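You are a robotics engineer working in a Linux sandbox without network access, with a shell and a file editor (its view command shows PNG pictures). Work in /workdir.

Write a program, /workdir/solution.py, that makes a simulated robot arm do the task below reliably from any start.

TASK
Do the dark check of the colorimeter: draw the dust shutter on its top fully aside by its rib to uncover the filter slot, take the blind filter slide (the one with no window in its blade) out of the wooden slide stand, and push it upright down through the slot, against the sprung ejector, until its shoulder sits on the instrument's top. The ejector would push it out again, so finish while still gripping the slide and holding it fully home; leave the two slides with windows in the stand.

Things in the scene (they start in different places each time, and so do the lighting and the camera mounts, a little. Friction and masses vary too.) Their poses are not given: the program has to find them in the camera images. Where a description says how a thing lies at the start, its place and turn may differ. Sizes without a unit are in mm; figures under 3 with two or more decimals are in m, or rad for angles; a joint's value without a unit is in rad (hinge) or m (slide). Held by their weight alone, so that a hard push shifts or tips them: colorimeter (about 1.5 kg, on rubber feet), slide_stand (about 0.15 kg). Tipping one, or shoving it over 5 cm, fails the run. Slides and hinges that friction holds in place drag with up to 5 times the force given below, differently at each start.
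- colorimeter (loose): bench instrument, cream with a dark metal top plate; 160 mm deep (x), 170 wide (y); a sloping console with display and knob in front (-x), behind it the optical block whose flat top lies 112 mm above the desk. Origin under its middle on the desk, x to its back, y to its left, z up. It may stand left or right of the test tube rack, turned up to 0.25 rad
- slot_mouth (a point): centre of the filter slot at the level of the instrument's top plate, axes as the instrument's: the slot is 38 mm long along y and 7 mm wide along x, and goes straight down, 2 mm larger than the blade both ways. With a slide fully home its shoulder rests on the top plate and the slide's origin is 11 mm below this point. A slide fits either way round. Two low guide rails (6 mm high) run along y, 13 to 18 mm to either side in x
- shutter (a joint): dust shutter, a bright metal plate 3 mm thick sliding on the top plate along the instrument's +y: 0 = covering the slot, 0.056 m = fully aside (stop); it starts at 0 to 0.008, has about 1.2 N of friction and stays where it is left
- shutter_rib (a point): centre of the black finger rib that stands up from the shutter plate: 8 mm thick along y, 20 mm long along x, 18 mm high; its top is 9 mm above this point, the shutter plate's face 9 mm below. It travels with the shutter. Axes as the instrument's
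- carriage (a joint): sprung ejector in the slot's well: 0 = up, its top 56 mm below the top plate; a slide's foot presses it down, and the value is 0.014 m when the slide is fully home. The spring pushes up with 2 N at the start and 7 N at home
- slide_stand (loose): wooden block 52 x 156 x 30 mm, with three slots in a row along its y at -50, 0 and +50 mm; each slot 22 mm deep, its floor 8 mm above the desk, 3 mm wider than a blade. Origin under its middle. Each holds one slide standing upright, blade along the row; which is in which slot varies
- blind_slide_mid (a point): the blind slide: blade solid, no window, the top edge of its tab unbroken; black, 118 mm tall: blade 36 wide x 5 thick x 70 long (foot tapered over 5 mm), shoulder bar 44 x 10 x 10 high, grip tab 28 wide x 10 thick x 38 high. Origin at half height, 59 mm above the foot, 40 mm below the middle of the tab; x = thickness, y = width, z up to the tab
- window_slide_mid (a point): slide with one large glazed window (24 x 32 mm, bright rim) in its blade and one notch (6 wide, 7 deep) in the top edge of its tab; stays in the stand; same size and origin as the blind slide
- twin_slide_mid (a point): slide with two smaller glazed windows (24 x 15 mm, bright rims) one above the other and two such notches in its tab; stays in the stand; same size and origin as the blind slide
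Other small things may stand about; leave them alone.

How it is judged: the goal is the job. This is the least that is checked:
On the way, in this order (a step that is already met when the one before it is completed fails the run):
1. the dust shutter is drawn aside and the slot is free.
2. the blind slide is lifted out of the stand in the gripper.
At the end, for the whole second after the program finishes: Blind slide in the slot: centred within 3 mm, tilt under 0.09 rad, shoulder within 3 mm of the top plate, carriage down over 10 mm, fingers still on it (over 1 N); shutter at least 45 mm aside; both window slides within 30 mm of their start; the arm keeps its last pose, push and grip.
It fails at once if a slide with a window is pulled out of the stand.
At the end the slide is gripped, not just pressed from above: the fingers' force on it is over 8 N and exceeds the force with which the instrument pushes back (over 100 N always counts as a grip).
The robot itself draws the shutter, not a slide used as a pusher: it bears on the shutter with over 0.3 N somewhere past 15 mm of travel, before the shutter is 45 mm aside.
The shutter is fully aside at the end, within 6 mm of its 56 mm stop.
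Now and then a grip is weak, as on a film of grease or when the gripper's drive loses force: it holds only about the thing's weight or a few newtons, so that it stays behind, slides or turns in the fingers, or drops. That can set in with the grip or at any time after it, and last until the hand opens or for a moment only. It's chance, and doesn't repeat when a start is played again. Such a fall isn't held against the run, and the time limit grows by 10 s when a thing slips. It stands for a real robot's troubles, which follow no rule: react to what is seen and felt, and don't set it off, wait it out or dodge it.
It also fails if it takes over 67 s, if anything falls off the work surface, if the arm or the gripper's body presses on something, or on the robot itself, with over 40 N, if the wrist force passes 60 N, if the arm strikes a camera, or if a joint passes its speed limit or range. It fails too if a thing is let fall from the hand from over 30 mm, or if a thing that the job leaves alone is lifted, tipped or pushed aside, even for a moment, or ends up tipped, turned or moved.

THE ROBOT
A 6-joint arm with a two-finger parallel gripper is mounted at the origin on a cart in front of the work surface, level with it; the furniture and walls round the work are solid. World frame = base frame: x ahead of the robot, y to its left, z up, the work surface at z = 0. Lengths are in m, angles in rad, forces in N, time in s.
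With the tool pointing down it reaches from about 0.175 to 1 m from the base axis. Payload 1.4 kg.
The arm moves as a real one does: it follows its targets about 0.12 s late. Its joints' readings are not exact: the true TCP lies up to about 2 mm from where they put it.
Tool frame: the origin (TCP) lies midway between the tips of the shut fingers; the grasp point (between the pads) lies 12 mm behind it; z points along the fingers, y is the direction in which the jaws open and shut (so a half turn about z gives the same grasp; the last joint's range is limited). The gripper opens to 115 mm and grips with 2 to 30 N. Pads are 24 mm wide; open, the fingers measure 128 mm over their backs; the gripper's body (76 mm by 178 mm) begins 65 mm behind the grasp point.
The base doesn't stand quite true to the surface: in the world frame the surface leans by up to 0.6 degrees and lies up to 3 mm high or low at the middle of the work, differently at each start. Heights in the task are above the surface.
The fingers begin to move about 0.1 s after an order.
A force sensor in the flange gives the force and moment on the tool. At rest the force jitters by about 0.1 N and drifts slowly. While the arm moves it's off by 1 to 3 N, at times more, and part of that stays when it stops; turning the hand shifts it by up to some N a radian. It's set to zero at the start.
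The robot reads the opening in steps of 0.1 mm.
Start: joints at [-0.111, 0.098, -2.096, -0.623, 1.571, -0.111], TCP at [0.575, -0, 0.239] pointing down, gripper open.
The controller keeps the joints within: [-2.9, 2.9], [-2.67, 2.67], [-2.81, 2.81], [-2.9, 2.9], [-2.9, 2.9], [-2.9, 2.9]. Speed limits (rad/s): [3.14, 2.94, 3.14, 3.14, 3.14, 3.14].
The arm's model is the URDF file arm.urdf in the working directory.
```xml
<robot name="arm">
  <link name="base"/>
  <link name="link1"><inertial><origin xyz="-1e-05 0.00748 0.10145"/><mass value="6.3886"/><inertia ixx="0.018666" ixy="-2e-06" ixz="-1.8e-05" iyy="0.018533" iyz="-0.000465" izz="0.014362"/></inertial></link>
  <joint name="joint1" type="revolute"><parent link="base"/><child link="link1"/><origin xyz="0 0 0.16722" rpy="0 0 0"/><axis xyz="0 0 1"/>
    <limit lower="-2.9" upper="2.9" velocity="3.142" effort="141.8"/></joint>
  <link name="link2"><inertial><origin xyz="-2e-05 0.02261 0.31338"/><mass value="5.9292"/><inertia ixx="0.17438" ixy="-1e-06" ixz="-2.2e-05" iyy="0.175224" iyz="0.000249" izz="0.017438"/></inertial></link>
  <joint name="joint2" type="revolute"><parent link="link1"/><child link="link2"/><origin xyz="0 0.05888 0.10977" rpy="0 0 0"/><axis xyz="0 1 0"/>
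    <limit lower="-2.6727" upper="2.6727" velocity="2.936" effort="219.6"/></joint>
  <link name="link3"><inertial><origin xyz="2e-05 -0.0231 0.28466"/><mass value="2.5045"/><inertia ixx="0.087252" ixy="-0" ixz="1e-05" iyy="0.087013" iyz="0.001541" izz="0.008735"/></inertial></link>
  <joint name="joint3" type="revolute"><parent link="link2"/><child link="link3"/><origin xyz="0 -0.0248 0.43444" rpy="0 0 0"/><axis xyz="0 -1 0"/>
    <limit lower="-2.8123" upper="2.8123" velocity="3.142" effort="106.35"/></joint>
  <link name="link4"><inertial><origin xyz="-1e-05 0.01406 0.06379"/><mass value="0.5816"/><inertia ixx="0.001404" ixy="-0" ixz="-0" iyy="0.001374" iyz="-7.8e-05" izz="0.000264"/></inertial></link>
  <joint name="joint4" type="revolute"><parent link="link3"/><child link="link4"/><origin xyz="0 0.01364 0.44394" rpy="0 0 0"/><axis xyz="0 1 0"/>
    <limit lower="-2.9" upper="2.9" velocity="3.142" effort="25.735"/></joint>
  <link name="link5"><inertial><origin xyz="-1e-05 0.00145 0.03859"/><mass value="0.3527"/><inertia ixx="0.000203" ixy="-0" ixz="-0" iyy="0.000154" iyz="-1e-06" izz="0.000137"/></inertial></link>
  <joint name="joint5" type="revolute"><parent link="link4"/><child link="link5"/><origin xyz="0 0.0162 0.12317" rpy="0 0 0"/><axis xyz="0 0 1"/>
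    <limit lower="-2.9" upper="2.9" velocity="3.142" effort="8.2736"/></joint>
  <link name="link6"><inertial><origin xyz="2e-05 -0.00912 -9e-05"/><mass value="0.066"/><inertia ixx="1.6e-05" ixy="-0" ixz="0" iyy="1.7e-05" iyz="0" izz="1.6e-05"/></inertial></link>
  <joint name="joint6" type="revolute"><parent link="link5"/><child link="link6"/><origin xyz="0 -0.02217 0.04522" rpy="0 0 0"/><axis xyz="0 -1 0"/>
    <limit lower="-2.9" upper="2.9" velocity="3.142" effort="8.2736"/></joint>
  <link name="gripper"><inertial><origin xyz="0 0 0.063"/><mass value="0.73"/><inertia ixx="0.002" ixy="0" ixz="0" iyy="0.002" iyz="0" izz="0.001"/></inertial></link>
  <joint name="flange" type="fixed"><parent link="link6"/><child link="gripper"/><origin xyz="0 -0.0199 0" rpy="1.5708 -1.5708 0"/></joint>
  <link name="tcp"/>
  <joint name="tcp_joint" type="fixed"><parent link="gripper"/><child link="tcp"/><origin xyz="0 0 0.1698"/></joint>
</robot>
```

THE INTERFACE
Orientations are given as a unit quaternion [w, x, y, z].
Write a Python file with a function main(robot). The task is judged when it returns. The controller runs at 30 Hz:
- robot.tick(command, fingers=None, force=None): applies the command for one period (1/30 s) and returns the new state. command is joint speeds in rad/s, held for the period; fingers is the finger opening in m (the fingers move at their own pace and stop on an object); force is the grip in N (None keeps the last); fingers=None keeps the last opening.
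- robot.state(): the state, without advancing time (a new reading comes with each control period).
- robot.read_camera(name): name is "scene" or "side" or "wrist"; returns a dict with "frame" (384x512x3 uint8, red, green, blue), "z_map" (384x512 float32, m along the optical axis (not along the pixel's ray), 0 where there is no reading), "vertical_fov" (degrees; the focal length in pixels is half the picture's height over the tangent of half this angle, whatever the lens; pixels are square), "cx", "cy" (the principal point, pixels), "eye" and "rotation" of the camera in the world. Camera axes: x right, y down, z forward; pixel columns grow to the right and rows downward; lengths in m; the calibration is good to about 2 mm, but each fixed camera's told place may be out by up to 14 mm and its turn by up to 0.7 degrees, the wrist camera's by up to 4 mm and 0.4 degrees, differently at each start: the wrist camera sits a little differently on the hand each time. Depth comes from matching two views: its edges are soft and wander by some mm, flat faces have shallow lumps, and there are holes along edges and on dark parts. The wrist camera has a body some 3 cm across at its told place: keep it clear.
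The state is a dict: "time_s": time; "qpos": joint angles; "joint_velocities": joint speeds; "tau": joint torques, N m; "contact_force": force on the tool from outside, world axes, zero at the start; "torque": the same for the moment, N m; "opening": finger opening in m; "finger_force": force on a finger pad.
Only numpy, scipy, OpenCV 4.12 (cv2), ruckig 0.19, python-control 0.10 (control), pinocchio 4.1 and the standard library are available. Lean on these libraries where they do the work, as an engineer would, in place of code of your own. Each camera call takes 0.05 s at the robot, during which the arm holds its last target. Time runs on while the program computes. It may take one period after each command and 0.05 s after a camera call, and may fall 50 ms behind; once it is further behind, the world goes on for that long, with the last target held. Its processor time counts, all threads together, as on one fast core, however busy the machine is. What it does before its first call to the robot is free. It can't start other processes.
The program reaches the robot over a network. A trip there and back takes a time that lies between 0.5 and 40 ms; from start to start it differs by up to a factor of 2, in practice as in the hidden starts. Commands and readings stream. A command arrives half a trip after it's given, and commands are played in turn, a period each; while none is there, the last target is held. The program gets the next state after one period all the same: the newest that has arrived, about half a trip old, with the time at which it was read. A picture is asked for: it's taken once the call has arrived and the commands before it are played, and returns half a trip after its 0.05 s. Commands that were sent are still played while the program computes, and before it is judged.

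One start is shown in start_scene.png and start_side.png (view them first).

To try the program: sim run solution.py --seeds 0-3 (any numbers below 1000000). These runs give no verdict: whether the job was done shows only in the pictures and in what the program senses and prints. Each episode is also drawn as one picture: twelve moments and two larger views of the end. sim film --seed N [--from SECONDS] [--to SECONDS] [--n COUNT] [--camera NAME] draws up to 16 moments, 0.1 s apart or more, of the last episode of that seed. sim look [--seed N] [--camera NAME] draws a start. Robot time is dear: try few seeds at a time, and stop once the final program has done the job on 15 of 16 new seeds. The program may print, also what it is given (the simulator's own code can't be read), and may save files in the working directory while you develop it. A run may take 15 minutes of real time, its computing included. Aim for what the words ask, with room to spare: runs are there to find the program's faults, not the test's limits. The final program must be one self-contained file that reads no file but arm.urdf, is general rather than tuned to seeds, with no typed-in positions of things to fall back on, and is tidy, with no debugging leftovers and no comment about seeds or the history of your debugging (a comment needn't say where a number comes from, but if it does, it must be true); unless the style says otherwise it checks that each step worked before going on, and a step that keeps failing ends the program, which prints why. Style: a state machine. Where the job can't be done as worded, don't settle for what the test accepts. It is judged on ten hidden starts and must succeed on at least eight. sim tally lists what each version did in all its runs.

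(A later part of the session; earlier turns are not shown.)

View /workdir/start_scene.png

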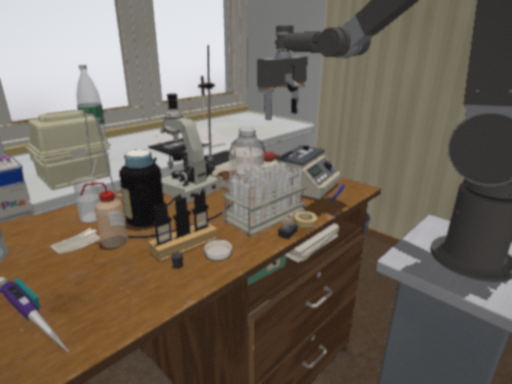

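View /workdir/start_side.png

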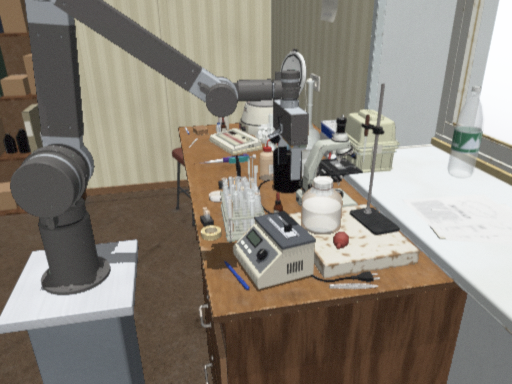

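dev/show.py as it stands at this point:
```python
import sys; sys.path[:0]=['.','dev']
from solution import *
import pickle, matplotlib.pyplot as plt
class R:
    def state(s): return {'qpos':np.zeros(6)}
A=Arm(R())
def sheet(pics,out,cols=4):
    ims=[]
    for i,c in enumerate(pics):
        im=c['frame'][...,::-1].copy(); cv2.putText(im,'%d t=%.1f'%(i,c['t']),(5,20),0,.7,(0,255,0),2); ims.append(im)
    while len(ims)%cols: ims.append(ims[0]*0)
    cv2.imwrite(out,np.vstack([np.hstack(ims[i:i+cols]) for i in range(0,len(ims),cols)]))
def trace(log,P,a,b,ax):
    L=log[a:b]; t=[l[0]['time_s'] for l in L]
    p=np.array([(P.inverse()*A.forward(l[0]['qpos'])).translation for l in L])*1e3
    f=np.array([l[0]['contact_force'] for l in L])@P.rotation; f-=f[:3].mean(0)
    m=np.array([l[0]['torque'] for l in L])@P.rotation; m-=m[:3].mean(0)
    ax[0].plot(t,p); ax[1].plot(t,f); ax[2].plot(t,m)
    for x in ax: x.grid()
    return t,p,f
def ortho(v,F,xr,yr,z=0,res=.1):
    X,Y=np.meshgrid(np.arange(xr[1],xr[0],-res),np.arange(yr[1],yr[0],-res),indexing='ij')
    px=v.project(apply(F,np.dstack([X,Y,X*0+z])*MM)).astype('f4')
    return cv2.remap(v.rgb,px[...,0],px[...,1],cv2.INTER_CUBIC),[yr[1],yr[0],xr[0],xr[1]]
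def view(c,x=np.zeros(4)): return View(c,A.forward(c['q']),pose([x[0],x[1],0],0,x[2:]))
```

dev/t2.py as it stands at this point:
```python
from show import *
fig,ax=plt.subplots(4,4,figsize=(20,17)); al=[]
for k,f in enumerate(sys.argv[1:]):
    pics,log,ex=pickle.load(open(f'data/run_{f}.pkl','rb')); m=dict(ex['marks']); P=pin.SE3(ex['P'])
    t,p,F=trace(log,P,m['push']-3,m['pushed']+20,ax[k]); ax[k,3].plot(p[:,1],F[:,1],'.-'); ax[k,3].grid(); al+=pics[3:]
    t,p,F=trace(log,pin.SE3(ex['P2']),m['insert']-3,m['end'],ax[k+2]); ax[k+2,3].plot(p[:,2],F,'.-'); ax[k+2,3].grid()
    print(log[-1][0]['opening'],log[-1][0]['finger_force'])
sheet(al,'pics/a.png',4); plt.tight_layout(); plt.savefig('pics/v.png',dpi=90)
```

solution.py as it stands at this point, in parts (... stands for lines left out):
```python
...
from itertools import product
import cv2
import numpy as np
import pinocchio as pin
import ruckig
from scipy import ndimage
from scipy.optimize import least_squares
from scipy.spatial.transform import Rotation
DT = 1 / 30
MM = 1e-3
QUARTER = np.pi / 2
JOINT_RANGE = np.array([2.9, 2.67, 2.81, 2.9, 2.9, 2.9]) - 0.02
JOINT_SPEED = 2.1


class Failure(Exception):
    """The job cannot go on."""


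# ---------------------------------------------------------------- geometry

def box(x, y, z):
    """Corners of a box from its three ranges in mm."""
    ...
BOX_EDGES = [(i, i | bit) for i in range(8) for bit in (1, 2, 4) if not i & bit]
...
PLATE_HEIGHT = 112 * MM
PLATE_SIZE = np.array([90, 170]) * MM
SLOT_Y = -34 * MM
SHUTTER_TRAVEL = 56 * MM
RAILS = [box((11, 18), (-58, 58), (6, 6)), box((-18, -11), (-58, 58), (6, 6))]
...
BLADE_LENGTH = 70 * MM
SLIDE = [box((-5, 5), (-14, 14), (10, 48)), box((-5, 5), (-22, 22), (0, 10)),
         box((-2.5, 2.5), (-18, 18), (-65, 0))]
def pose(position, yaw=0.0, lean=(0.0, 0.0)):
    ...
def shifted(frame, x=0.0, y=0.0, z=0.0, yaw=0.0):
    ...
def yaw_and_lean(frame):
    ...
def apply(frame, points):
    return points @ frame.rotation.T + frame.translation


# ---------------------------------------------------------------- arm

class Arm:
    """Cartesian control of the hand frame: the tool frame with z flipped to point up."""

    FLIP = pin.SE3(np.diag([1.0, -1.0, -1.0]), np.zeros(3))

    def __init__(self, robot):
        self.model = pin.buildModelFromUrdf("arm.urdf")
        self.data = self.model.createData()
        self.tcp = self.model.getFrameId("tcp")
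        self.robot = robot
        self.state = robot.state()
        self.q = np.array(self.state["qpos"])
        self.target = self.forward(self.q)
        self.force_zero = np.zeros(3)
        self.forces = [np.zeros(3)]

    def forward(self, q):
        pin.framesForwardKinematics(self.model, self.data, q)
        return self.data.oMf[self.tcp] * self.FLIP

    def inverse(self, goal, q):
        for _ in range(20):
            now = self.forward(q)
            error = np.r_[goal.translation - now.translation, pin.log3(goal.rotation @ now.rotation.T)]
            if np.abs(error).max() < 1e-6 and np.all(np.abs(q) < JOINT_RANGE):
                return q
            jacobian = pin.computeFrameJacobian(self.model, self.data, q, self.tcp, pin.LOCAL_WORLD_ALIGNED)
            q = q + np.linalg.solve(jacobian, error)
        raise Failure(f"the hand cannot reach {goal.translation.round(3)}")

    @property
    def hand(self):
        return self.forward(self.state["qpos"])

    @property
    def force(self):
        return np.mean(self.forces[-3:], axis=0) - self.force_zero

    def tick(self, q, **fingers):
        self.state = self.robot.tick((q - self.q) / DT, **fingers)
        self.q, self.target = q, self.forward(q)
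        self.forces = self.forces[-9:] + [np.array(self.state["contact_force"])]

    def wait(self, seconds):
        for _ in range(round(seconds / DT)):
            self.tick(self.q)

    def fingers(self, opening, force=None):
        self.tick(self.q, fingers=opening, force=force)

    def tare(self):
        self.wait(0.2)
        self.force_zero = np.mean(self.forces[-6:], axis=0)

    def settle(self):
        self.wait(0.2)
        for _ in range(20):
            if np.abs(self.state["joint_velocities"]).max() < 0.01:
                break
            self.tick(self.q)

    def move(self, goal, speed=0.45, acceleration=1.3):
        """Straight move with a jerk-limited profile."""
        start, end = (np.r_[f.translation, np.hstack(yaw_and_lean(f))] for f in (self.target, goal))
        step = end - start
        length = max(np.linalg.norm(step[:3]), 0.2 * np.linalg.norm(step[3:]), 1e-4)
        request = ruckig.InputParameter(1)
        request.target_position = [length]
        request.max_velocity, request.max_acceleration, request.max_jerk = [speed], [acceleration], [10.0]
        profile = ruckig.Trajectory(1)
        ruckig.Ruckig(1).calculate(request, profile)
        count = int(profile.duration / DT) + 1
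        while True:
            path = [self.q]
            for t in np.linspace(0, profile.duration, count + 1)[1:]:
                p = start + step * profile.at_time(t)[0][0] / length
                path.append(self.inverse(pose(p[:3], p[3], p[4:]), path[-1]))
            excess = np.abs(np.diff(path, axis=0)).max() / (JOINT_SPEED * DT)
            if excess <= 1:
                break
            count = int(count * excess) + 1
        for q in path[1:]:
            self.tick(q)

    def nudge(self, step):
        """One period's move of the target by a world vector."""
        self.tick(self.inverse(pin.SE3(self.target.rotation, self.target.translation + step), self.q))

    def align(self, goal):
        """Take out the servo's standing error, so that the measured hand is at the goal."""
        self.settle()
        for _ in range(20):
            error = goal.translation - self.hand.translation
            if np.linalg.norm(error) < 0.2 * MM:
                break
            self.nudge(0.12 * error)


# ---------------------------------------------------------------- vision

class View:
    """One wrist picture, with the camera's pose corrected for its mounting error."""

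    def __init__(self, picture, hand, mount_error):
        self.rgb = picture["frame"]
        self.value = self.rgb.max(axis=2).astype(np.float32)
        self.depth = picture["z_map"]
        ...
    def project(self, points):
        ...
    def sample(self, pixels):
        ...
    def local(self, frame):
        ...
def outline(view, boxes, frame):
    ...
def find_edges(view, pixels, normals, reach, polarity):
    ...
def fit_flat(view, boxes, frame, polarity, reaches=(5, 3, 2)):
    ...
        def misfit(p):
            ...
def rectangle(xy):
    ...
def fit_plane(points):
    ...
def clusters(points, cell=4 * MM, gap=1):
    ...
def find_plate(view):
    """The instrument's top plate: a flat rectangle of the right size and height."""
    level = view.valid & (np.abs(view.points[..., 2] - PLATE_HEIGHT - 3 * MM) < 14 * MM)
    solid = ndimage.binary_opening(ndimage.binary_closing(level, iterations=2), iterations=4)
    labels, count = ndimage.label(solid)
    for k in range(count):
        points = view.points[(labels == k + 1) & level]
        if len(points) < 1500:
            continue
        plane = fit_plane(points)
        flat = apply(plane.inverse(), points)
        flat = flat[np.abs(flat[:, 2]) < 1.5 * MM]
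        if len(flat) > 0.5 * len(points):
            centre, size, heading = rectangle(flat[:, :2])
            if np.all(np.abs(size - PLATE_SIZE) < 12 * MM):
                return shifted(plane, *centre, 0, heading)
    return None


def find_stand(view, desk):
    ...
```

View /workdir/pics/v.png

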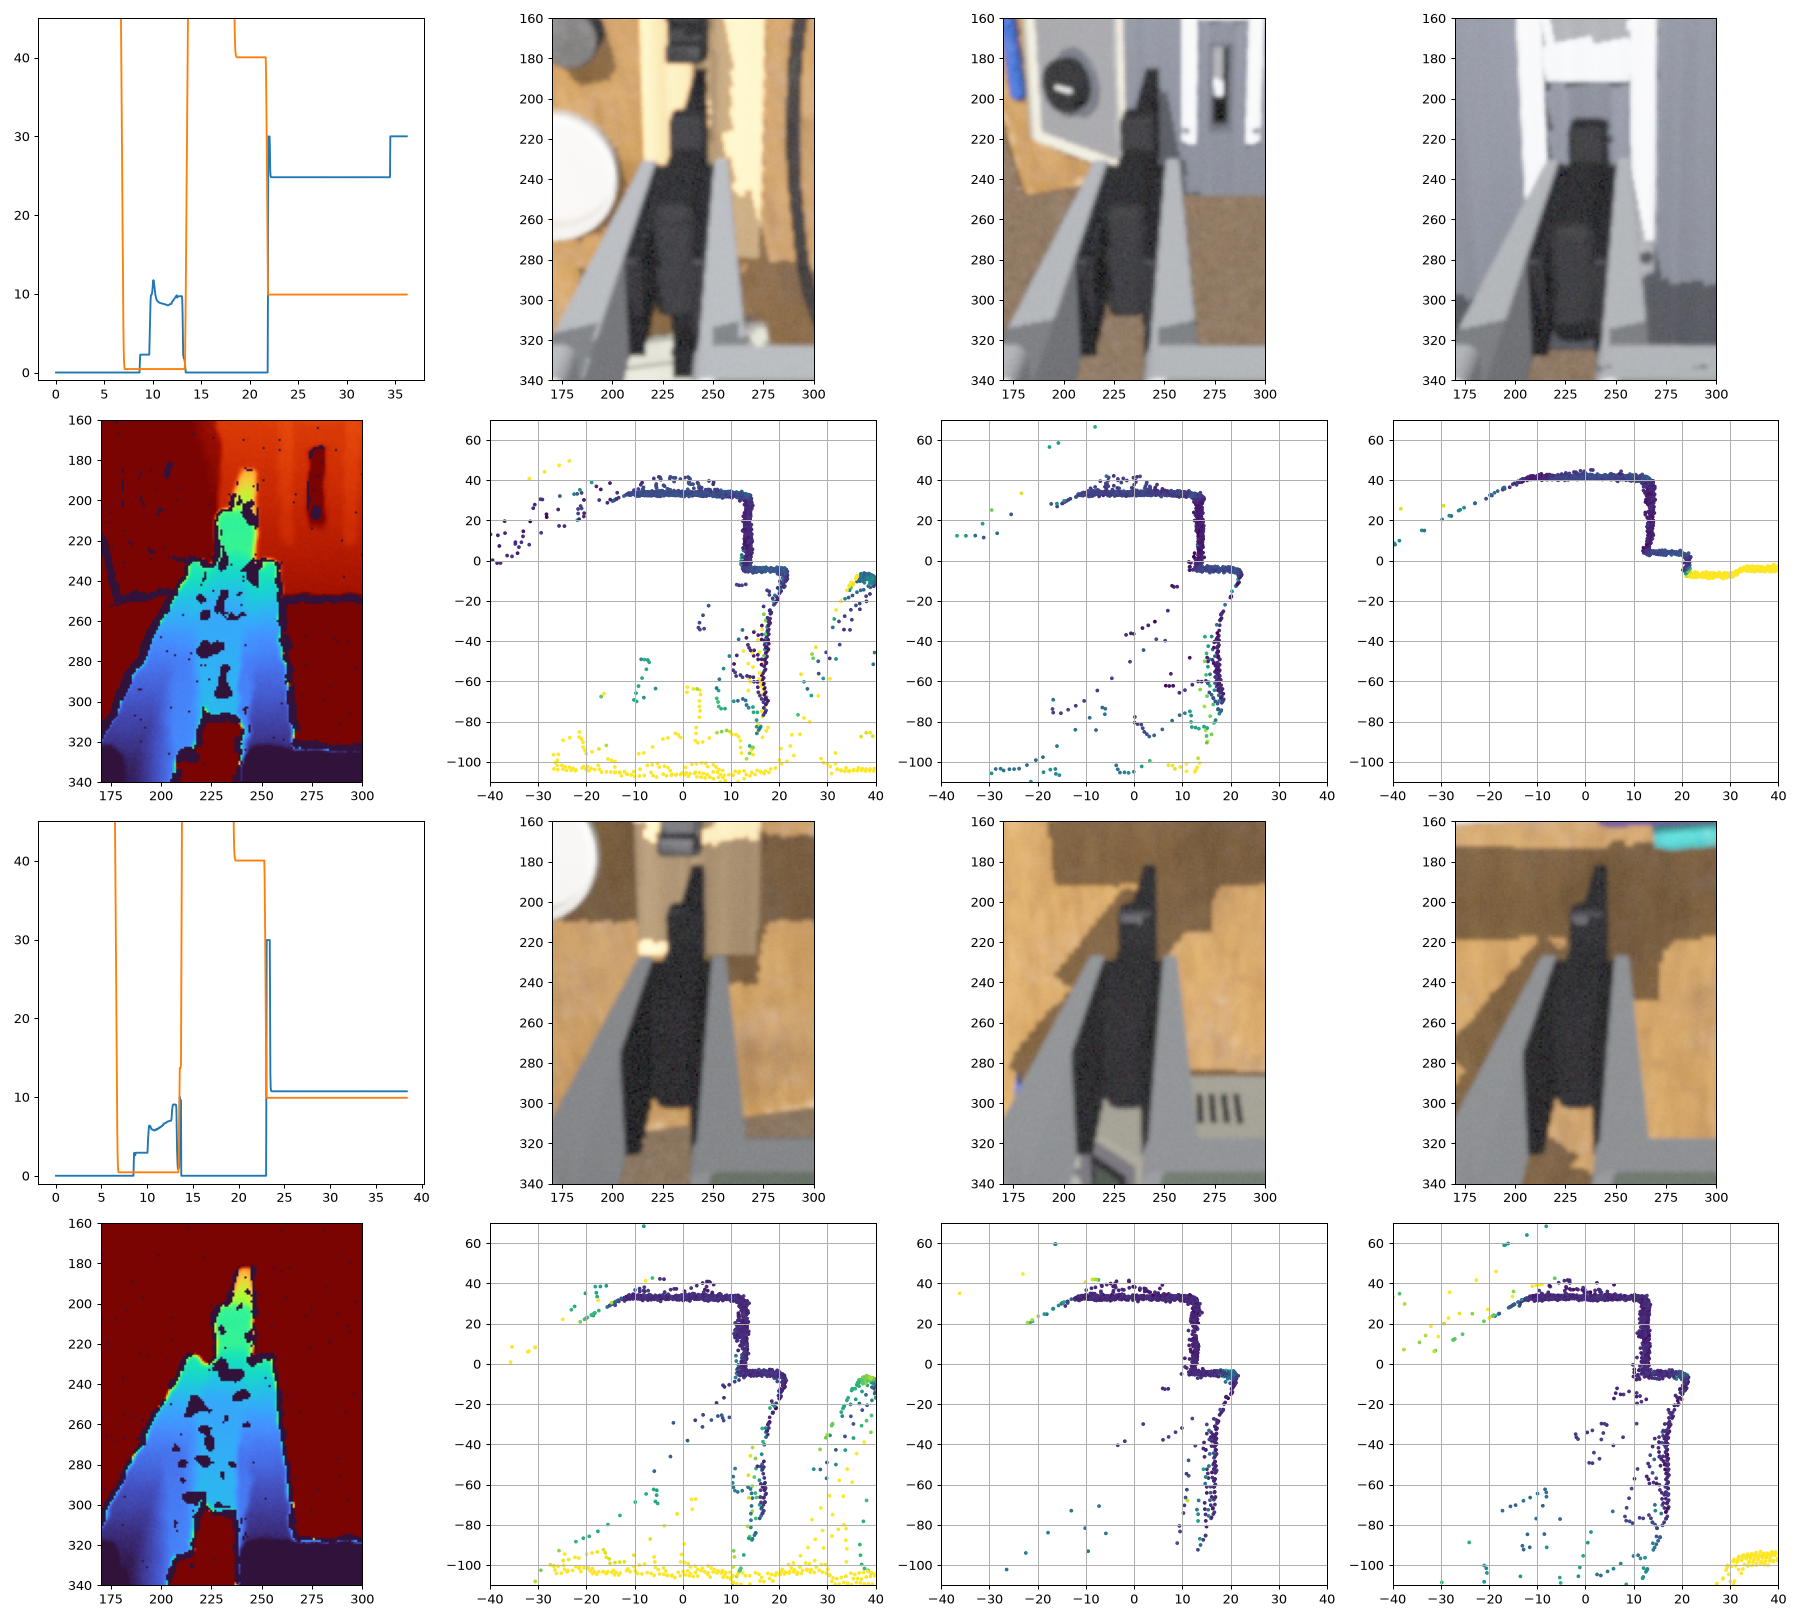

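```bash
cd /workdir; cat > solution.py <<'E'
"""Dark check of the colorimeter: open the shutter, fetch the blind slide and hold it home.

Everything is found with the wrist camera. The job is a state machine (class DarkCheck): each
state does one step, checks it, and returns the state that comes next.
"""
from collections import Counter
from itertools import product

import cv2
import numpy as np
import pinocchio as pin
import ruckig
from scipy import ndimage
from scipy.optimize import least_squares
from scipy.spatial import cKDTree
from scipy.spatial.transform import Rotation

DT = 1 / 30
MM = 1e-3
QUARTER = np.pi / 2


class Failure(Exception):
    """The job cannot go on."""


# ------------------------------------------------------------------ geometry

def box(x, y, z):
    """Corners of a box, from its three ranges in mm."""
    return np.array(list(product(x, y, z))) * MM


BOX_EDGES = [(i, i | bit) for i in range(8) for bit in (1, 2, 4) if not i & bit]

# Instrument frame: on the top plate's face, midway between the rails' ends.
PLATE_HEIGHT = 112 * MM
PLATE_SIZE = np.array([90, 170]) * MM
RAIL_TOPS = [box((11, 18), (-58, 58), (6, 6)), box((-18, -11), (-58, 58), (6, 6))]
SLOT_Y = -34 * MM
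SHUTTER_FACE = 3 * MM
RIB_TOP = 21 * MM
RIB_ASIDE_Y = SLOT_Y + 56 * MM
EJECTOR_TRAVEL = 14 * MM
EJECTOR_FORCE = 7.0

# Slide frame: in the middle of the shoulder's underside.
BLADE_LENGTH = 70 * MM
TAB_THICKNESS = 10 * MM
TAB_TOP = 48 * MM
TAB_AND_SHOULDER = [box((-5, 5), (-14, 14), (10, 48)), box((-5, 5), (-22, 22), (0, 10))]
WINDOW_AREA = np.array(list(product([0], range(-12, 13, 2), range(-42, -17, 2)))) * MM
SIDE_PROFILE = np.array([(-14, 48), (14, 48), (14, 10), (22, 10), (22, 0), (18, 0), (18, -65)]) * MM

# Stand frame: on the desk under its middle.
STAND_TOP = 30 * MM
STAND_SLOTS = np.array([-50, 0, 50]) * MM
SHOULDER_IN_STAND = 78 * MM

PAD_HALF_WIDTH = 12 * MM
GRIP_HEIGHT = 15 * MM  # of the fingertips above the shoulder's underside
GRIP_FORCE = 30.0
WIDE_OPEN = 115 * MM


def pose(position, yaw=0.0, lean=(0.0, 0.0)):
    """A frame turned by yaw about z, then leant about its parent's x and y."""
    rotation = pin.exp3(np.array([*lean, 0.0])) @ pin.exp3(np.array([0.0, 0.0, yaw]))
    return pin.SE3(rotation, np.array(position, float))


def shifted(frame, x=0.0, y=0.0, z=0.0, yaw=0.0):
    return frame * pose([x, y, z], yaw)


def at_height(frame, height):
    return pin.SE3(frame.rotation, np.r_[frame.translation[:2], height])


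def yaw_and_lean(frame):
    up = frame.rotation[:, 2]
    lean = np.cross([0, 0, 1], up) / np.sinc(np.arccos(min(up[2], 1.0)) / np.pi)
    level = pin.exp3(-lean) @ frame.rotation
    return np.arctan2(level[1, 0], level[0, 0]), lean[:2]


def apply(frame, points):
    return points @ frame.rotation.T + frame.translation


def within(points, centre, half_size):
    """The points inside a box."""
    return points[np.all(np.abs(points - centre) < half_size, axis=1)]


# The hand works turned a quarter: jaws across a slide's thickness, camera on the slide's +y side.
NOMINAL_GRIP = pose([0, 0, GRIP_HEIGHT], QUARTER)


# ------------------------------------------------------------------ arm

class Arm:
    """Cartesian control of the hand frame, which is the tool frame with z pointing up."""

    FLIP = pin.SE3(np.diag([1.0, -1.0, -1.0]), np.zeros(3))
    JOINT_RANGE = np.array([2.9, 2.67, 2.81, 2.9, 2.9, 2.9]) - 0.02
    JOINT_SPEED = 2.1
    ADMITTANCE = 0.35 * MM  # per second and newton

    def __init__(self, robot):
        self.model = pin.buildModelFromUrdf("arm.urdf")
        self.data = self.model.createData()
        self.tcp = self.model.getFrameId("tcp")
        self.robot = robot
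        self.state = robot.state()
        self.q = np.array(self.state["qpos"])
        self.target = self.forward(self.q)
        self.forces = [np.zeros(3)]
        self.force_zero = np.zeros(3)

    def forward(self, q):
        pin.framesForwardKinematics(self.model, self.data, q)
        return self.data.oMf[self.tcp] * self.FLIP

    def inverse(self, goal, q):
        for _ in range(20):
            now = self.forward(q)
            error = np.r_[goal.translation - now.translation, pin.log3(goal.rotation @ now.rotation.T)]
            if np.abs(error).max() < 1e-6 and np.all(np.abs(q) < self.JOINT_RANGE):
                return q
            jacobian = pin.computeFrameJacobian(self.model, self.data, q, self.tcp, pin.LOCAL_WORLD_ALIGNED)
            q = q + np.linalg.solve(jacobian, error)
        raise Failure(f"the hand cannot reach {goal.translation.round(3)}")

    @property
    def hand(self):
        return self.forward(self.state["qpos"])

    def position(self, frame):
        return apply(frame.inverse(), self.hand.translation)

    def force(self, frame):
        """Outside force on the hand since the last tare, in a frame's axes."""
        return (np.mean(self.forces[-2:], axis=0) - self.force_zero) @ frame.rotation

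    def tick(self, q, **fingers):
        self.state = self.robot.tick((q - self.q) / DT, **fingers)
        self.q, self.target = q, self.forward(q)
        self.forces = self.forces[-5:] + [np.array(self.state["contact_force"])]

    def wait(self, seconds):
        for _ in range(round(seconds / DT)):
            self.tick(self.q)

    def fingers(self, opening):
        self.tick(self.q, fingers=opening, force=GRIP_FORCE)

    def tare(self):
        self.wait(0.2)
        self.force_zero = np.mean(self.forces, axis=0)

    def settle(self):
        self.wait(0.2)
        for _ in range(20):
            if np.abs(self.state["joint_velocities"]).max() < 0.01:
                break
            self.tick(self.q)

    def move(self, goal, speed=0.45):
        """Straight move with a jerk-limited profile, slowed if a joint would be too fast."""
        start, end = (np.r_[f.translation, np.hstack(yaw_and_lean(f))] for f in (self.target, goal))
        step = end - start
        length = max(np.linalg.norm(step[:3]), 0.2 * np.linalg.norm(step[3:]), 0.1 * MM)
        request = ruckig.InputParameter(1)
        request.target_position = [length]
        request.max_velocity, request.max_acceleration, request.max_jerk = [speed], [1.3], [10.0]
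        profile = ruckig.Trajectory(1)
        ruckig.Ruckig(1).calculate(request, profile)
        count = int(profile.duration / DT) + 1
        while True:
            path = [self.q]
            for t in np.linspace(0, profile.duration, count + 1)[1:]:
                p = start + step * profile.at_time(t)[0][0] / length
                path.append(self.inverse(pose(p[:3], p[3], p[4:]), path[-1]))
            excess = np.abs(np.diff(path, axis=0)).max() / (self.JOINT_SPEED * DT)
            if excess <= 1:
                break
            count = int(count * excess) + 1
        for q in path[1:]:
            self.tick(q)

    def travel(self, goal, height):
        """Up to a safe height, across, and down to the goal."""
        if self.target.translation[2] < height:
            self.move(at_height(self.target, height))
        self.move(at_height(goal, max(height, goal.translation[2])))
        if goal.translation[2] < height:
            self.move(goal)

    def creep(self, frame, velocity, yield_to=(0.0, 0.0, 0.0)):
        """One period at a velocity in a frame's axes, giving way to a force."""
        step = frame.rotation @ (np.array(velocity) + self.ADMITTANCE * np.array(yield_to)) * DT
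        self.tick(self.inverse(pin.SE3(self.target.rotation, self.target.translation + step), self.q))

    def align(self, goal):
        """Take out the servo's standing error, so that the measured hand is at the goal."""
        self.settle()
        for _ in range(20):
            error = self.position(goal)
            if np.linalg.norm(error) < 0.25 * MM:
                break
            self.creep(goal, -3.5 * error)


# ------------------------------------------------------------------ vision

class View:
    """One wrist picture, with the camera's pose corrected for its mounting error."""

    def __init__(self, picture, hand, mount_error):
        self.brightness = picture["frame"].max(axis=2).astype(np.float32)
        self.depth = picture["z_map"]
        self.valid = self.depth > 0
        self.focal = self.depth.shape[0] / 2 / np.tan(np.radians(picture["vertical_fov"]) / 2)
        self.centre = np.array([picture["cx"], picture["cy"]])
        rotation = Rotation.from_quat(np.roll(picture["rotation"], -1)).as_matrix()
        self.hand = hand
        self.camera = hand * mount_error * hand.inverse() * pin.SE3(rotation, np.array(picture["eye"]))
        rows, columns = np.indices(self.depth.shape)
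        rays = np.dstack([(columns - self.centre[0]) / self.focal, (rows - self.centre[1]) / self.focal,
                          np.ones(self.depth.shape)])
        self.points = apply(self.camera, rays * self.depth[..., None])

    def project(self, points):
        local = apply(self.camera.inverse(), points)
        return local[..., :2] / local[..., 2:] * self.focal + self.centre

    def sample(self, pixels):
        return ndimage.map_coordinates(self.brightness, [pixels[..., 1], pixels[..., 0]], order=1, mode="nearest")

    def cloud(self, frame, dark=False):
        """The measured points in a frame; with dark, only those of black things."""
        return apply(frame.inverse(), self.points[self.valid & (self.brightness < (70 if dark else 256))])


def outline(view, boxes, frame):
    """Model points on the silhouette of some boxes, and their outward normals in the picture."""
    points, normals = [], []
    corners = [view.project(apply(frame, solid)) for solid in boxes]
    for solid, pixels in zip(boxes, corners):
        for i, j in BOX_EDGES:
            along = pixels[j] - pixels[i]
            length = np.linalg.norm(along)
            if length > 3:
                share = np.linspace(1.5 / length, 1 - 1.5 / length, int(length / 1.5))[:, None]
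                for side in (1, -1):
                    points.append(solid[i] + share * (solid[j] - solid[i]))
                    normals.append(np.tile(side * np.array([along[1], -along[0]]) / length, (len(share), 1)))
    points, normals = np.vstack(points), np.vstack(normals)
    outside = view.project(apply(frame, points)) + 0.3 * normals
    keep = np.ones(len(points), bool)
    for pixels in corners:
        hull = cv2.convexHull(pixels.astype(np.float32))
        keep &= [cv2.pointPolygonTest(hull, tuple(p), False) < 0 for p in outside]
    return points[keep], normals[keep]


def find_edges(view, pixels, normals, reach, polarity):
    """The strongest step within reach pixels along each normal: its place, and whether it is distinct."""
    offsets = np.arange(-reach - 1, reach + 1.01, 0.25)
    profile = view.sample(pixels[:, None] + offsets[:, None] * normals[:, None])
    slope = polarity * (profile[:, 8:] - profile[:, :-8])
    index, best = np.arange(len(slope)), slope.argmax(axis=1)
    peak = np.clip(slope - 0.7 * slope[index, best][:, None], 0, None)
    peak *= np.abs(np.arange(slope.shape[1]) - best[:, None]) <= 6
    found = peak @ offsets[4:-4] / (peak.sum(axis=1) + 1e-9)
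    contrast = slope[index, best] / (profile[index, best] + profile[index, best + 8] + 10)
    return pixels + found[:, None] * normals, contrast > 0.08


def fit_outline(view, boxes, frame, dark):
    """Shift and turn a frame in its plane until the boxes' silhouette lies on the picture's edges.

    Returns None unless a fair share of both the level and the upright edges is matched.
    """
    points, normals = outline(view, boxes, frame)
    scale = np.array([MM, MM, 0.02])
    for reach in (5, 3, 2):
        edges, seen = find_edges(view, view.project(apply(frame, points)), normals, reach, 1 if dark else -1)

        def misfit(p):
            x, y, yaw = p * scale
            pixels = view.project(apply(shifted(frame, x, y, 0, yaw), points))
            return np.r_[np.sum((pixels - edges) * normals, axis=1) * seen, 0.1 * p]

        fit = least_squares(misfit, np.zeros(3), loss="soft_l1", f_scale=0.4, max_nfev=15)
        x, y, yaw = fit.x * scale
        frame = shifted(frame, x, y, 0, yaw)
    matched = seen & (np.abs(fit.fun[:-3]) < 1)
    level = np.abs(normals[:, 1]) > 0.7
    return frame if min(matched[level].mean(), matched[~level].mean()) > 0.3 else None


def rectangle(xy):
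    """Centre, (short, long) sides and the short side's heading of the least rectangle round points."""
    centre, size, angle = cv2.minAreaRect((xy / MM).astype(np.float32))
    heading = np.radians(angle) + (QUARTER if size[0] > size[1] else 0)
    return np.array(centre) * MM, np.sort(size) * MM, (heading + QUARTER) % np.pi - QUARTER


def fit_plane(points):
    """A frame on the dominant, roughly level plane of some points."""
    middle = np.median(points, axis=0)
    terms = np.c_[points[:, :2] - middle[:2], np.ones(len(points))]
    fit = np.array([0, 0, middle[2]])
    for band in (4 * MM, 2 * MM, 1.2 * MM, 1.2 * MM):
        near = np.abs(terms @ fit - points[:, 2]) < band
        fit = np.linalg.lstsq(terms[near], points[near, 2], rcond=None)[0]
    return pose([*middle[:2], fit[2]], 0, [fit[1], -fit[0]])


def clusters(points, gap):
    """Split points into the groups that hang together when seen from above."""
    if not len(points):
        return []
    cell = 4 * MM
    cells = tuple(((points[:, :2] - points[:, :2].min(axis=0)) / cell).astype(int).T)
    grid = np.zeros([c.max() + 1 for c in cells], bool)
    grid[cells] = True
    labels, count = ndimage.label(ndimage.binary_dilation(grid, iterations=round(gap / 2 / cell)))
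    return [points[labels[cells] == k + 1] for k in range(count)]


def find_plate(view):
    """The instrument's top plate: a flat rectangle of the right size and height."""
    level = view.valid & (np.abs(view.points[..., 2] - PLATE_HEIGHT - 3 * MM) < 14 * MM)
    labels, count = ndimage.label(ndimage.binary_opening(ndimage.binary_closing(level, iterations=2), iterations=4))
    for k in range(count):
        points = view.points[(labels == k + 1) & level]
        if len(points) < 1500:
            continue
        plane = fit_plane(points)
        flat = within(apply(plane.inverse(), points), 0, [1, 1, 1.5 * MM])
        if len(flat) > 0.5 * len(points):
            centre, size, heading = rectangle(flat[:, :2])
            if np.all(np.abs(size - PLATE_SIZE) < 12 * MM):
                return shifted(plane, *centre, 0, heading)
    return None


def find_instrument(view):
    """The instrument's frame, fitted to the bright rails on its top plate."""
    plate = find_plate(view)
    return plate and fit_outline(view, RAIL_TOPS, plate, dark=False)


def find_rib(view, instrument):
    """Where the shutter's rib is along the rails."""
    top = within(view.cloud(instrument), [0, 0, RIB_TOP], [8 * MM, 50 * MM, 3 * MM])
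    return np.median(top[:, 1]) if len(top) > 20 else None


def find_stand(view, desk):
    """The stand, roughly: a thin row of black tabs above a block of its height."""
    for tabs in clusters(within(view.cloud(desk, dark=True), [0, 0, 112 * MM], [2, 2, 22 * MM]), gap=32 * MM):
        centre, size, heading = rectangle(tabs[:, :2])
        if len(tabs) > 60 and size[0] < 30 * MM and abs(size[1] - 132 * MM) < 20 * MM:
            stand = shifted(desk, *centre, 0, heading)
            beside = within(np.abs(view.cloud(stand)), [17 * MM, 0, 0], [6 * MM, 70 * MM, 1])
            if np.sum(np.abs(beside[:, 2] - STAND_TOP) < 8 * MM) > 0.4 * len(beside):
                return stand
    return None


def refine_stand(view, stand):
    """The stand's frame from a close view of the slides' +x faces: by depth, then by outline."""
    top = within(view.cloud(stand), [15 * MM, 0, STAND_TOP], [8 * MM, 70 * MM, 10 * MM])
    faces = within(view.cloud(stand, dark=True), [0, 0, 106 * MM], [20 * MM, 90 * MM, 10 * MM])
    if min(len(top), len(faces)) < 100:
        return None
    shifts = np.arange(-20, 21) * MM
    off_centre = np.abs(faces[:, 1] - shifts[:, None, None] - STAND_SLOTS[:, None]).min(axis=1)
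    stand = shifted(stand, np.median(faces[:, 0]) - TAB_THICKNESS / 2,
                    shifts[np.minimum(off_centre, 20 * MM).sum(axis=1).argmin()], np.median(top[:, 2]) - STAND_TOP)
    slides = [solid + [0, y, SHOULDER_IN_STAND] for y in STAND_SLOTS for solid in TAB_AND_SHOULDER]
    return fit_outline(view, slides, stand, dark=True)


def find_blind_slide(view, stand):
    """The one slide whose blade is black where the other two show a window."""
    slides = [shifted(stand, y=y, z=SHOULDER_IN_STAND) for y in STAND_SLOTS]
    glow = np.array([np.percentile(view.sample(view.project(apply(s, WINDOW_AREA))), 85) for s in slides])
    darkest, second, _ = np.argsort(glow)
    return slides[darkest] if glow[darkest] < 0.55 * glow[second] else None


def find_tab(view, slide):
    """A standing slide's frame, centred on the top of its tab as seen from above."""
    top = within(view.cloud(slide), [0, 0, TAB_TOP], [20 * MM, 12 * MM, 4 * MM])
    if len(top) < 100:
        return None
    return shifted(slide, x=np.mean(np.percentile(top[:, 0], [15, 85])), z=np.median(top[:, 2]) - TAB_TOP)


PROFILE_POINTS = cKDTree(np.vstack([np.linspace(a, b, int(np.linalg.norm(b - a) / (0.1 * MM)))
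                                    for a, b in zip(SIDE_PROFILE, SIDE_PROFILE[1:])]))


def find_held_slide(view):
    """The frame of the slide between the jaws, from its side profile in the depth picture.

    The pads leave it free only to shift and roll in its own plane.
    """
    nominal = view.hand * NOMINAL_GRIP.inverse()
    points = within(view.cloud(nominal), [0, 10 * MM, 5 * MM], [3 * MM, 50 * MM, 90 * MM])[:, 1:]
    if len(points) < 150:
        return None

    def distances(p, points):
        y, z, roll = p
        turn = np.array([[np.cos(roll), -np.sin(roll)], [np.sin(roll), np.cos(roll)]])
        local = (points - [y * MM, z * MM]) @ turn
        return np.minimum(PROFILE_POINTS.query(local, distance_upper_bound=8 * MM)[0], 8 * MM) / MM

    def refine(start):
        return least_squares(distances, start, args=(points[::2],), loss="cauchy", f_scale=0.7,
                             x_scale=[1, 1, 0.02], max_nfev=20).x

    def found(p):
        near = distances(p, points) < 1.2
        on_top = points[near, 1] > p[1] * MM + 35 * MM
        return on_top.sum() > 100 and (~on_top).sum() > 100

    few = points[::len(points) // 100]
    pivot = (GRIP_HEIGHT + 15 * MM) / MM
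    guesses = [(y + pivot * np.sin(roll), z, roll)
               for y, z, roll in product((-6, -3, 0, 3, 6), range(-30, 37, 3), np.arange(-0.4, 0.41, 0.1))]
    y, z, roll = best = refine(min(guesses, key=lambda p: np.minimum(distances(p, few), 4).sum()))
    return nominal * pose([0, y * MM, z * MM], 0, [roll, 0]) if found(best) else None


def tallest_between(view, start, end):
    """Height of the tallest thing beside the straight way between two places."""
    own_hand = ndimage.binary_dilation(view.valid & (view.depth < 0.25), iterations=8)
    points = view.points[view.valid & ~own_hand]
    way = (end - start)[:2]
    offset = points[:, :2] - start[:2]
    aside = offset - np.clip(offset @ way / (way @ way), 0, 1)[:, None] * way
    return np.sort(points[np.linalg.norm(aside, axis=1) < 70 * MM, 2])[-4]


# ------------------------------------------------------------------ the job

class DarkCheck:
    """The states of the job. Each returns the next one, or None when the job is done."""

    MAX_VISITS = 5
    SURVEY_POSES = [pose([0.43, y, 0.52], 0, [0, -0.2]) for y in (0.17, 0.35, 0.0)]
    AIM_OFFSETS = np.array([(0, 0), (0, 0), (1.5, 0), (-1.5, 0), (0, 2)]) * MM
    STEADYING_FORCE = 15.0
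    SEATING_FORCE = EJECTOR_FORCE + 3.0

    def __init__(self, robot):
        self.arm = Arm(robot)
        self.visits = Counter()
        self.trouble = ""
        self.mount_error = pin.SE3.Identity()
        self.instrument = self.stand = self.slide = self.grip = None
        self.rib = self.safe_height = None

    def run(self):
        state = self.survey
        while state:
            self.visits[state] += 1
            if self.visits[state] > self.MAX_VISITS:
                raise Failure(f"{state.__name__} keeps failing: {self.trouble}")
            print(f"{self.arm.state['time_s']:5.1f} s  {state.__name__}")
            state = state()

    def retry(self, state, trouble):
        print(f"         {trouble}")
        self.trouble = trouble
        return state

    def look(self):
        self.arm.settle()
        return View(self.arm.robot.read_camera("wrist"), self.arm.hand, self.mount_error)

    @property
    def slot(self):
        """The frame of a slide that is fully home."""
        return shifted(self.instrument, y=SLOT_Y)

    def holding(self):
        return abs(self.arm.state["opening"] - TAB_THICKNESS) < 1.5 * MM

    def gripping_firmly(self):
        return self.holding() and self.arm.state["finger_force"] > 0.9 * GRIP_FORCE

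    def close_on_tab(self, slide):
        goal = slide * NOMINAL_GRIP
        self.arm.move(goal, speed=0.15)
        self.arm.align(goal)
        self.arm.fingers(0.0)
        self.arm.wait(0.5)
        self.grip = NOMINAL_GRIP

    def measure_grip(self):
        """Find how the slide sits in the hand. Returns the slide's frame, or None if it is gone."""
        view = self.look()
        slide = find_held_slide(view) if self.holding() else None
        if slide:
            self.grip = slide.inverse() * view.hand
        return slide

    def grip_has_shifted(self):
        shift = self.grip * NOMINAL_GRIP.inverse()
        return np.linalg.norm(shift.translation) > 4 * MM or np.linalg.norm(pin.log3(shift.rotation)) > 0.04

    def shoulder_height(self):
        """Of the held slide, above the top plate."""
        return (self.slot.inverse() * self.arm.hand * self.grip.inverse()).translation[2]

    def side_force(self):
        """The sideways force on the hand, less the sensor's error in motion."""
        force = self.arm.force(self.slot) * [1, 1, 0]
        return force - np.clip(force, -1.5, 1.5)

    # -------------------------------------------------------------- states

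    def survey(self):
        """Find the instrument and the stand from high above the desk."""
        self.arm.move(self.SURVEY_POSES[(self.visits[self.survey] - 1) % len(self.SURVEY_POSES)])
        view = self.look()
        self.instrument = find_plate(view) or self.instrument
        if self.instrument:
            self.stand = find_stand(view, shifted(self.instrument, z=-PLATE_HEIGHT)) or self.stand
        if not self.stand:
            return self.retry(self.survey, "the instrument and the stand are not both in sight")
        self.safe_height = tallest_between(view, self.stand.translation, self.slot.translation) + 45 * MM
        return self.calibrate

    def calibrate(self):
        """See the instrument from two opposite turns of the hand; they differ by the camera's mounting error."""
        self.mount_error = pin.SE3.Identity()
        height = (85 + 10 * self.visits[self.calibrate]) * MM
        sightings = []
        for yaw in (-QUARTER, QUARTER):
            self.arm.move(shifted(self.instrument, z=height, yaw=yaw))
            view = self.look()
            seen = find_instrument(view)
            self.rib = seen and find_rib(view, seen)
            if self.rib is None:
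                return self.retry(self.calibrate, "the rails and the rib are not to be seen")
            sightings.append((view.hand, view.hand.inverse() * seen))

        def error(p):
            return pose([p[0], p[1], 0], 0, p[2:])

        def mismatch(p):
            first, second = (hand * error(p) * seen for hand, seen in sightings)
            return np.r_[(first.translation - second.translation)[:2], first.rotation[:2, 2] - second.rotation[:2, 2]]

        self.mount_error = error(least_squares(mismatch, np.zeros(4)).x)
        if np.linalg.norm(self.mount_error.translation) > 10 * MM:
            return self.retry(self.calibrate, "the two views of the instrument disagree")
        hand, seen = sightings[-1]
        self.instrument = hand * self.mount_error * seen
        return self.draw_shutter

    def draw_shutter(self):
        """Push the rib to its stop with the shut fingers.

        The shutter may drag as hard as the instrument's feet hold, so the fingertips also bear down on it.
        """
        arm, top = self.arm, self.instrument
        reach = PAD_HALF_WIDTH + 4 * MM
        start = shifted(top, y=self.rib - reach - 4 * MM, z=10 * MM, yaw=QUARTER)
        arm.fingers(0.0)
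        arm.move(shifted(start, z=30 * MM))
        arm.move(start, speed=0.1)
        arm.align(start)
        arm.tare()
        for _ in range(20):
            if arm.force(top)[1] < -2.0 or arm.position(top)[1] > self.rib - reach:
                break
            arm.creep(top, [0, 12 * MM, -3 * MM])
        while arm.force(top)[2] < 0.6 * self.STEADYING_FORCE:
            if apply(top.inverse(), arm.target.translation)[2] < -8 * MM:
                arm.move(shifted(start, z=30 * MM))
                return self.retry(self.check_shutter, "the fingers did not meet the shutter")
            arm.creep(top, [0, 0, -6 * MM], arm.force(top) * [1, 0, 0])

        drag, heights = [], []
        for count in range(240):
            force, (_, y, z) = arm.force(top), arm.position(top)
            left = RIB_ASIDE_Y - reach - y
            drag.append(-force[1])
            heights.append(z)
            at_stop = left < 3 * MM and drag[-1] > np.median(drag) + 2.0
            if at_stop or left < -2 * MM or drag[-1] > 12.0:
                break
            speed = np.clip(3 * left, 4 * MM, min(35 * MM, (4 + 2 * count) * MM))
            arm.creep(top, [0, speed, 0], [force[0], 0, force[2] - self.STEADYING_FORCE])
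        for _ in range(15):
            arm.creep(top, [0, 0, 0], arm.force(top) * [1, 2, 0.5])
        arm.move(shifted(arm.target, x=-2 * MM, z=35 * MM), speed=0.15)

        # The touch shows the camera's error in height, which turning the hand cannot.
        self.mount_error = pose([0, 0, np.median(heights) - SHUTTER_FACE]) * self.mount_error
        return self.check_shutter

    def check_shutter(self):
        """See that the shutter is at its stop, and where the instrument stands now."""
        self.arm.fingers(WIDE_OPEN)
        self.arm.move(shifted(self.instrument, y=-15 * MM, z=(65 + 10 * self.visits[self.check_shutter]) * MM,
                              yaw=QUARTER))
        view = self.look()
        seen = find_instrument(view)
        self.rib = seen and find_rib(view, seen)
        if self.rib is None:
            return self.retry(self.check_shutter, "the rails and the rib are not to be seen")
        self.instrument = seen
        if self.rib < RIB_ASIDE_Y - 2 * MM:
            return self.retry(self.draw_shutter, f"the shutter is {(RIB_ASIDE_Y - self.rib) / MM:.0f} mm short")
        return self.choose_slide

    def choose_slide(self):
        """Look at the slides' faces from behind the stand and pick the one without a window."""
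        back = (46 - 10 * self.visits[self.choose_slide]) * MM
        self.arm.fingers(WIDE_OPEN)
        self.arm.travel(self.stand * pose([back, 0, 182 * MM], 0, [0, 0.25]), self.safe_height)
        view = self.look()
        stand = refine_stand(view, self.stand)
        self.slide = stand and find_blind_slide(view, stand)
        if not self.slide:
            return self.retry(self.choose_slide, "no blind slide is to be seen in the stand")
        self.stand = stand
        return self.grasp

    def grasp(self):
        """Grip the slide's tab across its thickness."""
        self.arm.fingers(36 * MM)
        self.arm.move(shifted(self.slide * NOMINAL_GRIP, z=55 * MM))
        slide = find_tab(self.look(), self.slide)
        if not slide:
            return self.retry(self.choose_slide, "the tab is not where it was seen")
        self.close_on_tab(slide)
        self.slide = slide
        return self.lift if self.holding() else self.retry(self.let_go, "the fingers missed the tab")

    def lift(self):
        """Raise the slide while its foot is still guided by the stand, and see that it comes along."""
        self.arm.move(shifted(self.arm.target, z=14 * MM), speed=0.1)
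        if not self.measure_grip() or self.grip_has_shifted():
            return self.retry(self.let_go, "the slide did not come along")
        if not self.gripping_firmly():
            return self.retry(self.let_go, "the grip is weak")
        return self.carry

    def let_go(self):
        """Stand the slide in its place again and let go, for a new grip."""
        lowest = self.slide * NOMINAL_GRIP
        rise = max((self.grip.translation[2] - GRIP_HEIGHT), 0) + 1 * MM
        self.arm.move(shifted(lowest, z=rise), speed=0.1)
        self.arm.settle()
        self.arm.fingers(36 * MM)
        self.arm.wait(0.3)
        return self.grasp

    def carry(self):
        """Take the slide over everything in the way to well above the slot."""
        hover = shifted(self.slot, z=BLADE_LENGTH + 45 * MM) * self.grip
        self.arm.travel(hover, self.safe_height + BLADE_LENGTH + GRIP_HEIGHT)
        return self.aim

    def aim(self):
        """Measure the slide in the hand and bring its foot, upright, just above the slot."""
        if not self.measure_grip():
            raise Failure("the slide has fallen from the hand")
        x, y = self.AIM_OFFSETS[self.visits[self.aim] - 1]
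        goal = shifted(self.slot, x, y, BLADE_LENGTH + 5 * MM) * self.grip
        self.arm.move(goal, speed=0.15)
        self.arm.align(goal)
        self.arm.tare()
        return self.insert

    def insert(self):
        """Lower the blade through the slot until it is just above the ejector."""
        for _ in range(300):
            height = self.shoulder_height()
            if height < EJECTOR_TRAVEL + 5 * MM:
                return self.press if self.gripping_firmly() and not self.grip_has_shifted() else \
                    self.retry(self.recover, "the grip is weak or has shifted")
            if self.arm.force(self.slot)[2] > 5.0 or not self.holding():
                break
            entered = height < BLADE_LENGTH - 7 * MM
            speed = np.clip(3 * (height - EJECTOR_TRAVEL), 12 * MM, 40 * MM) if entered else 12 * MM
            self.arm.creep(self.slot, [0, 0, -speed], self.side_force())
        return self.retry(self.recover, "the blade does not go down the slot")

    def press(self):
        """Push against the ejector until the shoulder bears on the top plate."""
        for _ in range(200):
            height = self.shoulder_height()
            if self.arm.force(self.slot)[2] > self.SEATING_FORCE:
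                return self.confirm
            if height < -2.5 * MM or not self.gripping_firmly():
                break
            speed = np.clip(3 * height, 2.5 * MM, 14 * MM)
            self.arm.creep(self.slot, [0, 0, -speed], self.side_force())
        return self.retry(self.recover, "the grip gives way under the ejector")

    def confirm(self):
        """See and feel that the slide is home, upright and firmly held."""
        slide = self.measure_grip()
        self.arm.wait(0.1)
        if slide:
            seat = self.slot.inverse() * slide
            push = self.arm.force(self.slot)[2]
            tilt = np.linalg.norm(yaw_and_lean(seat)[1])
            print(f"         shoulder at {(seat.translation / MM).round(1)} mm, tilt {tilt:.3f} rad, "
                  f"push {push:.1f} N, grip {self.arm.state['finger_force']:.1f} N")
            if (np.abs(seat.translation).max() < 2 * MM and tilt < 0.05 and self.gripping_firmly()
                    and EJECTOR_FORCE + 1 < push < 0.7 * GRIP_FORCE):
                return None
        return self.retry(self.recover, "the slide is not held home")

    def recover(self):
        """After trouble at the slot: grip anew if the blade is in, or else aim again."""
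        if not self.measure_grip():
            raise Failure("the slide has fallen from the hand")
        if self.shoulder_height() < BLADE_LENGTH - 20 * MM:
            return self.regrip
        self.arm.move(shifted(self.arm.target, z=35 * MM), speed=0.1)
        return self.aim

    def regrip(self):
        """Leave the slide standing on the relaxed ejector and take a fresh grip."""
        resting = shifted(self.slot, z=EJECTOR_TRAVEL)
        self.arm.move(shifted(resting, z=1 * MM) * self.grip, speed=0.04)
        self.arm.settle()
        self.arm.fingers(22 * MM)
        self.arm.wait(0.3)
        self.arm.tare()
        self.close_on_tab(resting)
        if not self.measure_grip() or not self.gripping_firmly():
            return self.retry(self.regrip, "the new grip is not firm")
        return self.press


def main(robot):
    try:
        DarkCheck(robot).run()
        print("Done: the blind slide is held home.")
    except Failure as failure:
        print(f"Stopped: {failure}")
E
sed -i 's/v.rgb,/v.rgb,/; s/^def view(c,x=np.zeros(4)):.*/def view(c,x=np.zeros(4)):\n    v=View(c,A.forward(c["q"]),pin.SE3(x) if np.ndim(x)==2 else pose([x[0],x[1],0],0,x[2:])); v.rgb=c["frame"]; return v/' dev/show.py
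cat > dev/t5.py <<'E'
from show import *
import time
for f in ['2180851','2180776']:
    pics,log,ex=pickle.load(open(f'data/run_{f}.pkl','rb')); V=[view(p,ex['me']) for p in pics]
    P=find_plate(V[0]); S=find_stand(V[0],shifted(P,z=-PLATE_HEIGHT)); print('tall',tallest_between(V[0],S.translation,P.translation))
    for i in (1,2,3):
        I=find_instrument(V[i]); print(I.translation,yaw_and_lean(I)[0],find_rib(V[i],I))
    for dx,dy in((0,0),(.008,.008),(-.008,-.01)):
        S2=refine_stand(V[4],shifted(S,dx,dy,dx/2,dx*3)); B=find_blind_slide(V[4],S2); print((pin.SE3(ex['B']).inverse()*B).translation*1e3,yaw_and_lean(B)[0])
    print('tab',(B.inverse()*find_tab(V[5],B)).translation*1e3)
    for v in V[7:]:
        t=time.time(); s=find_held_slide(v); t=time.time()-t; d=s and (v.hand*NOMINAL_GRIP.inverse()).inverse()*s
        print(d and ((d.translation*1e3).round(2),pin.log3(d.rotation).round(4),(apply(d,np.array([0,0,-.07]))*1e3).round(2)),round(t,2))
E
python dev/t5.py
```

```text
tall 0.16768203613770116
[ 0.48265757 -0.12987152  0.10920256] -0.20097137601403625 -0.02698017916656119
[ 0.48265757 -0.12987151  0.10920216] -0.20146517257710428 -0.026386641869762386
[ 0.4822318  -0.12684187  0.10922607] -0.1930708053331087 0.02176203577463405
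[-0.00375706 -0.0671624   0.02908146] -0.21165126198329118
[-0.15565571 -0.06021069 -0.20542267] -0.211790610022339
[-0.0738109  -0.09814371 -0.0948861 ] -0.21172782358737335
tab [-2.73300730e-01 -1.11022302e-13 -7.85178833e-01]
(array([0., 0., 0.]), array([-0.,  0., -0.]), array([  0.,  -0., -70.])) 0.14
(array([0., 0., 0.]), array([ 0.,  0., -0.]), array([  0.,  -0., -70.])) 0.16
(array([0., 0., 0.]), array([ 0.,  0., -0.]), array([  0.,  -0., -70.])) 0.17
(array([0., 0., 0.]), array([-0.,  0., -0.]), array([  0.,  -0., -70.])) 0.17
(array([0., 0., 0.]), array([ 0.,  0., -0.]), array([  0.,  -0., -70.])) 0.31
(array([0., 0., 0.]), array([ 0.,  0., -0.]), array([  0.,  -0., -70.])) 0.28
(array([-0.  , -0.36,  8.46]), array([ 0.0041,  0.    , -0.    ]), array([ -0.  ,  -0.08, -61.54])) 0.28
tall 0.16548340447948295
[0.5106139  0.48824413 0.11262442] 0.04837906549473058 -0.032480834617438836
[0.51061387 0.48824415 0.1126202 ] 0.04663697911474364 -0.031802839876991396
[0.50966846 0.47430534 0.11259443] 0.019261112962923703 0.02187999008234795
[ 0.02636237  0.02261676 -0.03426113] -0.1546293499413956
[-0.16358041  0.01209275 -0.26448916] -0.15545505722573746
[ 0.00755252 -0.09235114 -0.12295682] -0.15451641285282372
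tab [-1.63663189e+00 -3.46944695e-15 -5.30098662e-01]
(array([ 0., -0., -0.]), array([ 0.,  0., -0.]), array([  0.,  -0., -70.])) 0.14
(array([ 0., -0.,  0.]), array([ 0.,  0., -0.]), array([  0.,  -0., -70.])) 0.16
(array([ 0., -0.,  0.]), array([ 0.,  0., -0.]), array([  0.,  -0., -70.])) 0.17
(array([0., 0., 0.]), array([ 0.,  0., -0.]), array([  0.,  -0., -70.])) 0.18
(array([0., 0., 0.]), array([ 0.,  0., -0.]), array([  0.,  -0., -70.])) 0.18
(array([0., 0., 0.]), array([ 0.,  0., -0.]), array([  0.,  -0., -70.])) 0.18
(array([0., 0., 0.]), array([-0.,  0., -0.]), array([  0.,  -0., -70.])) 0.17
```

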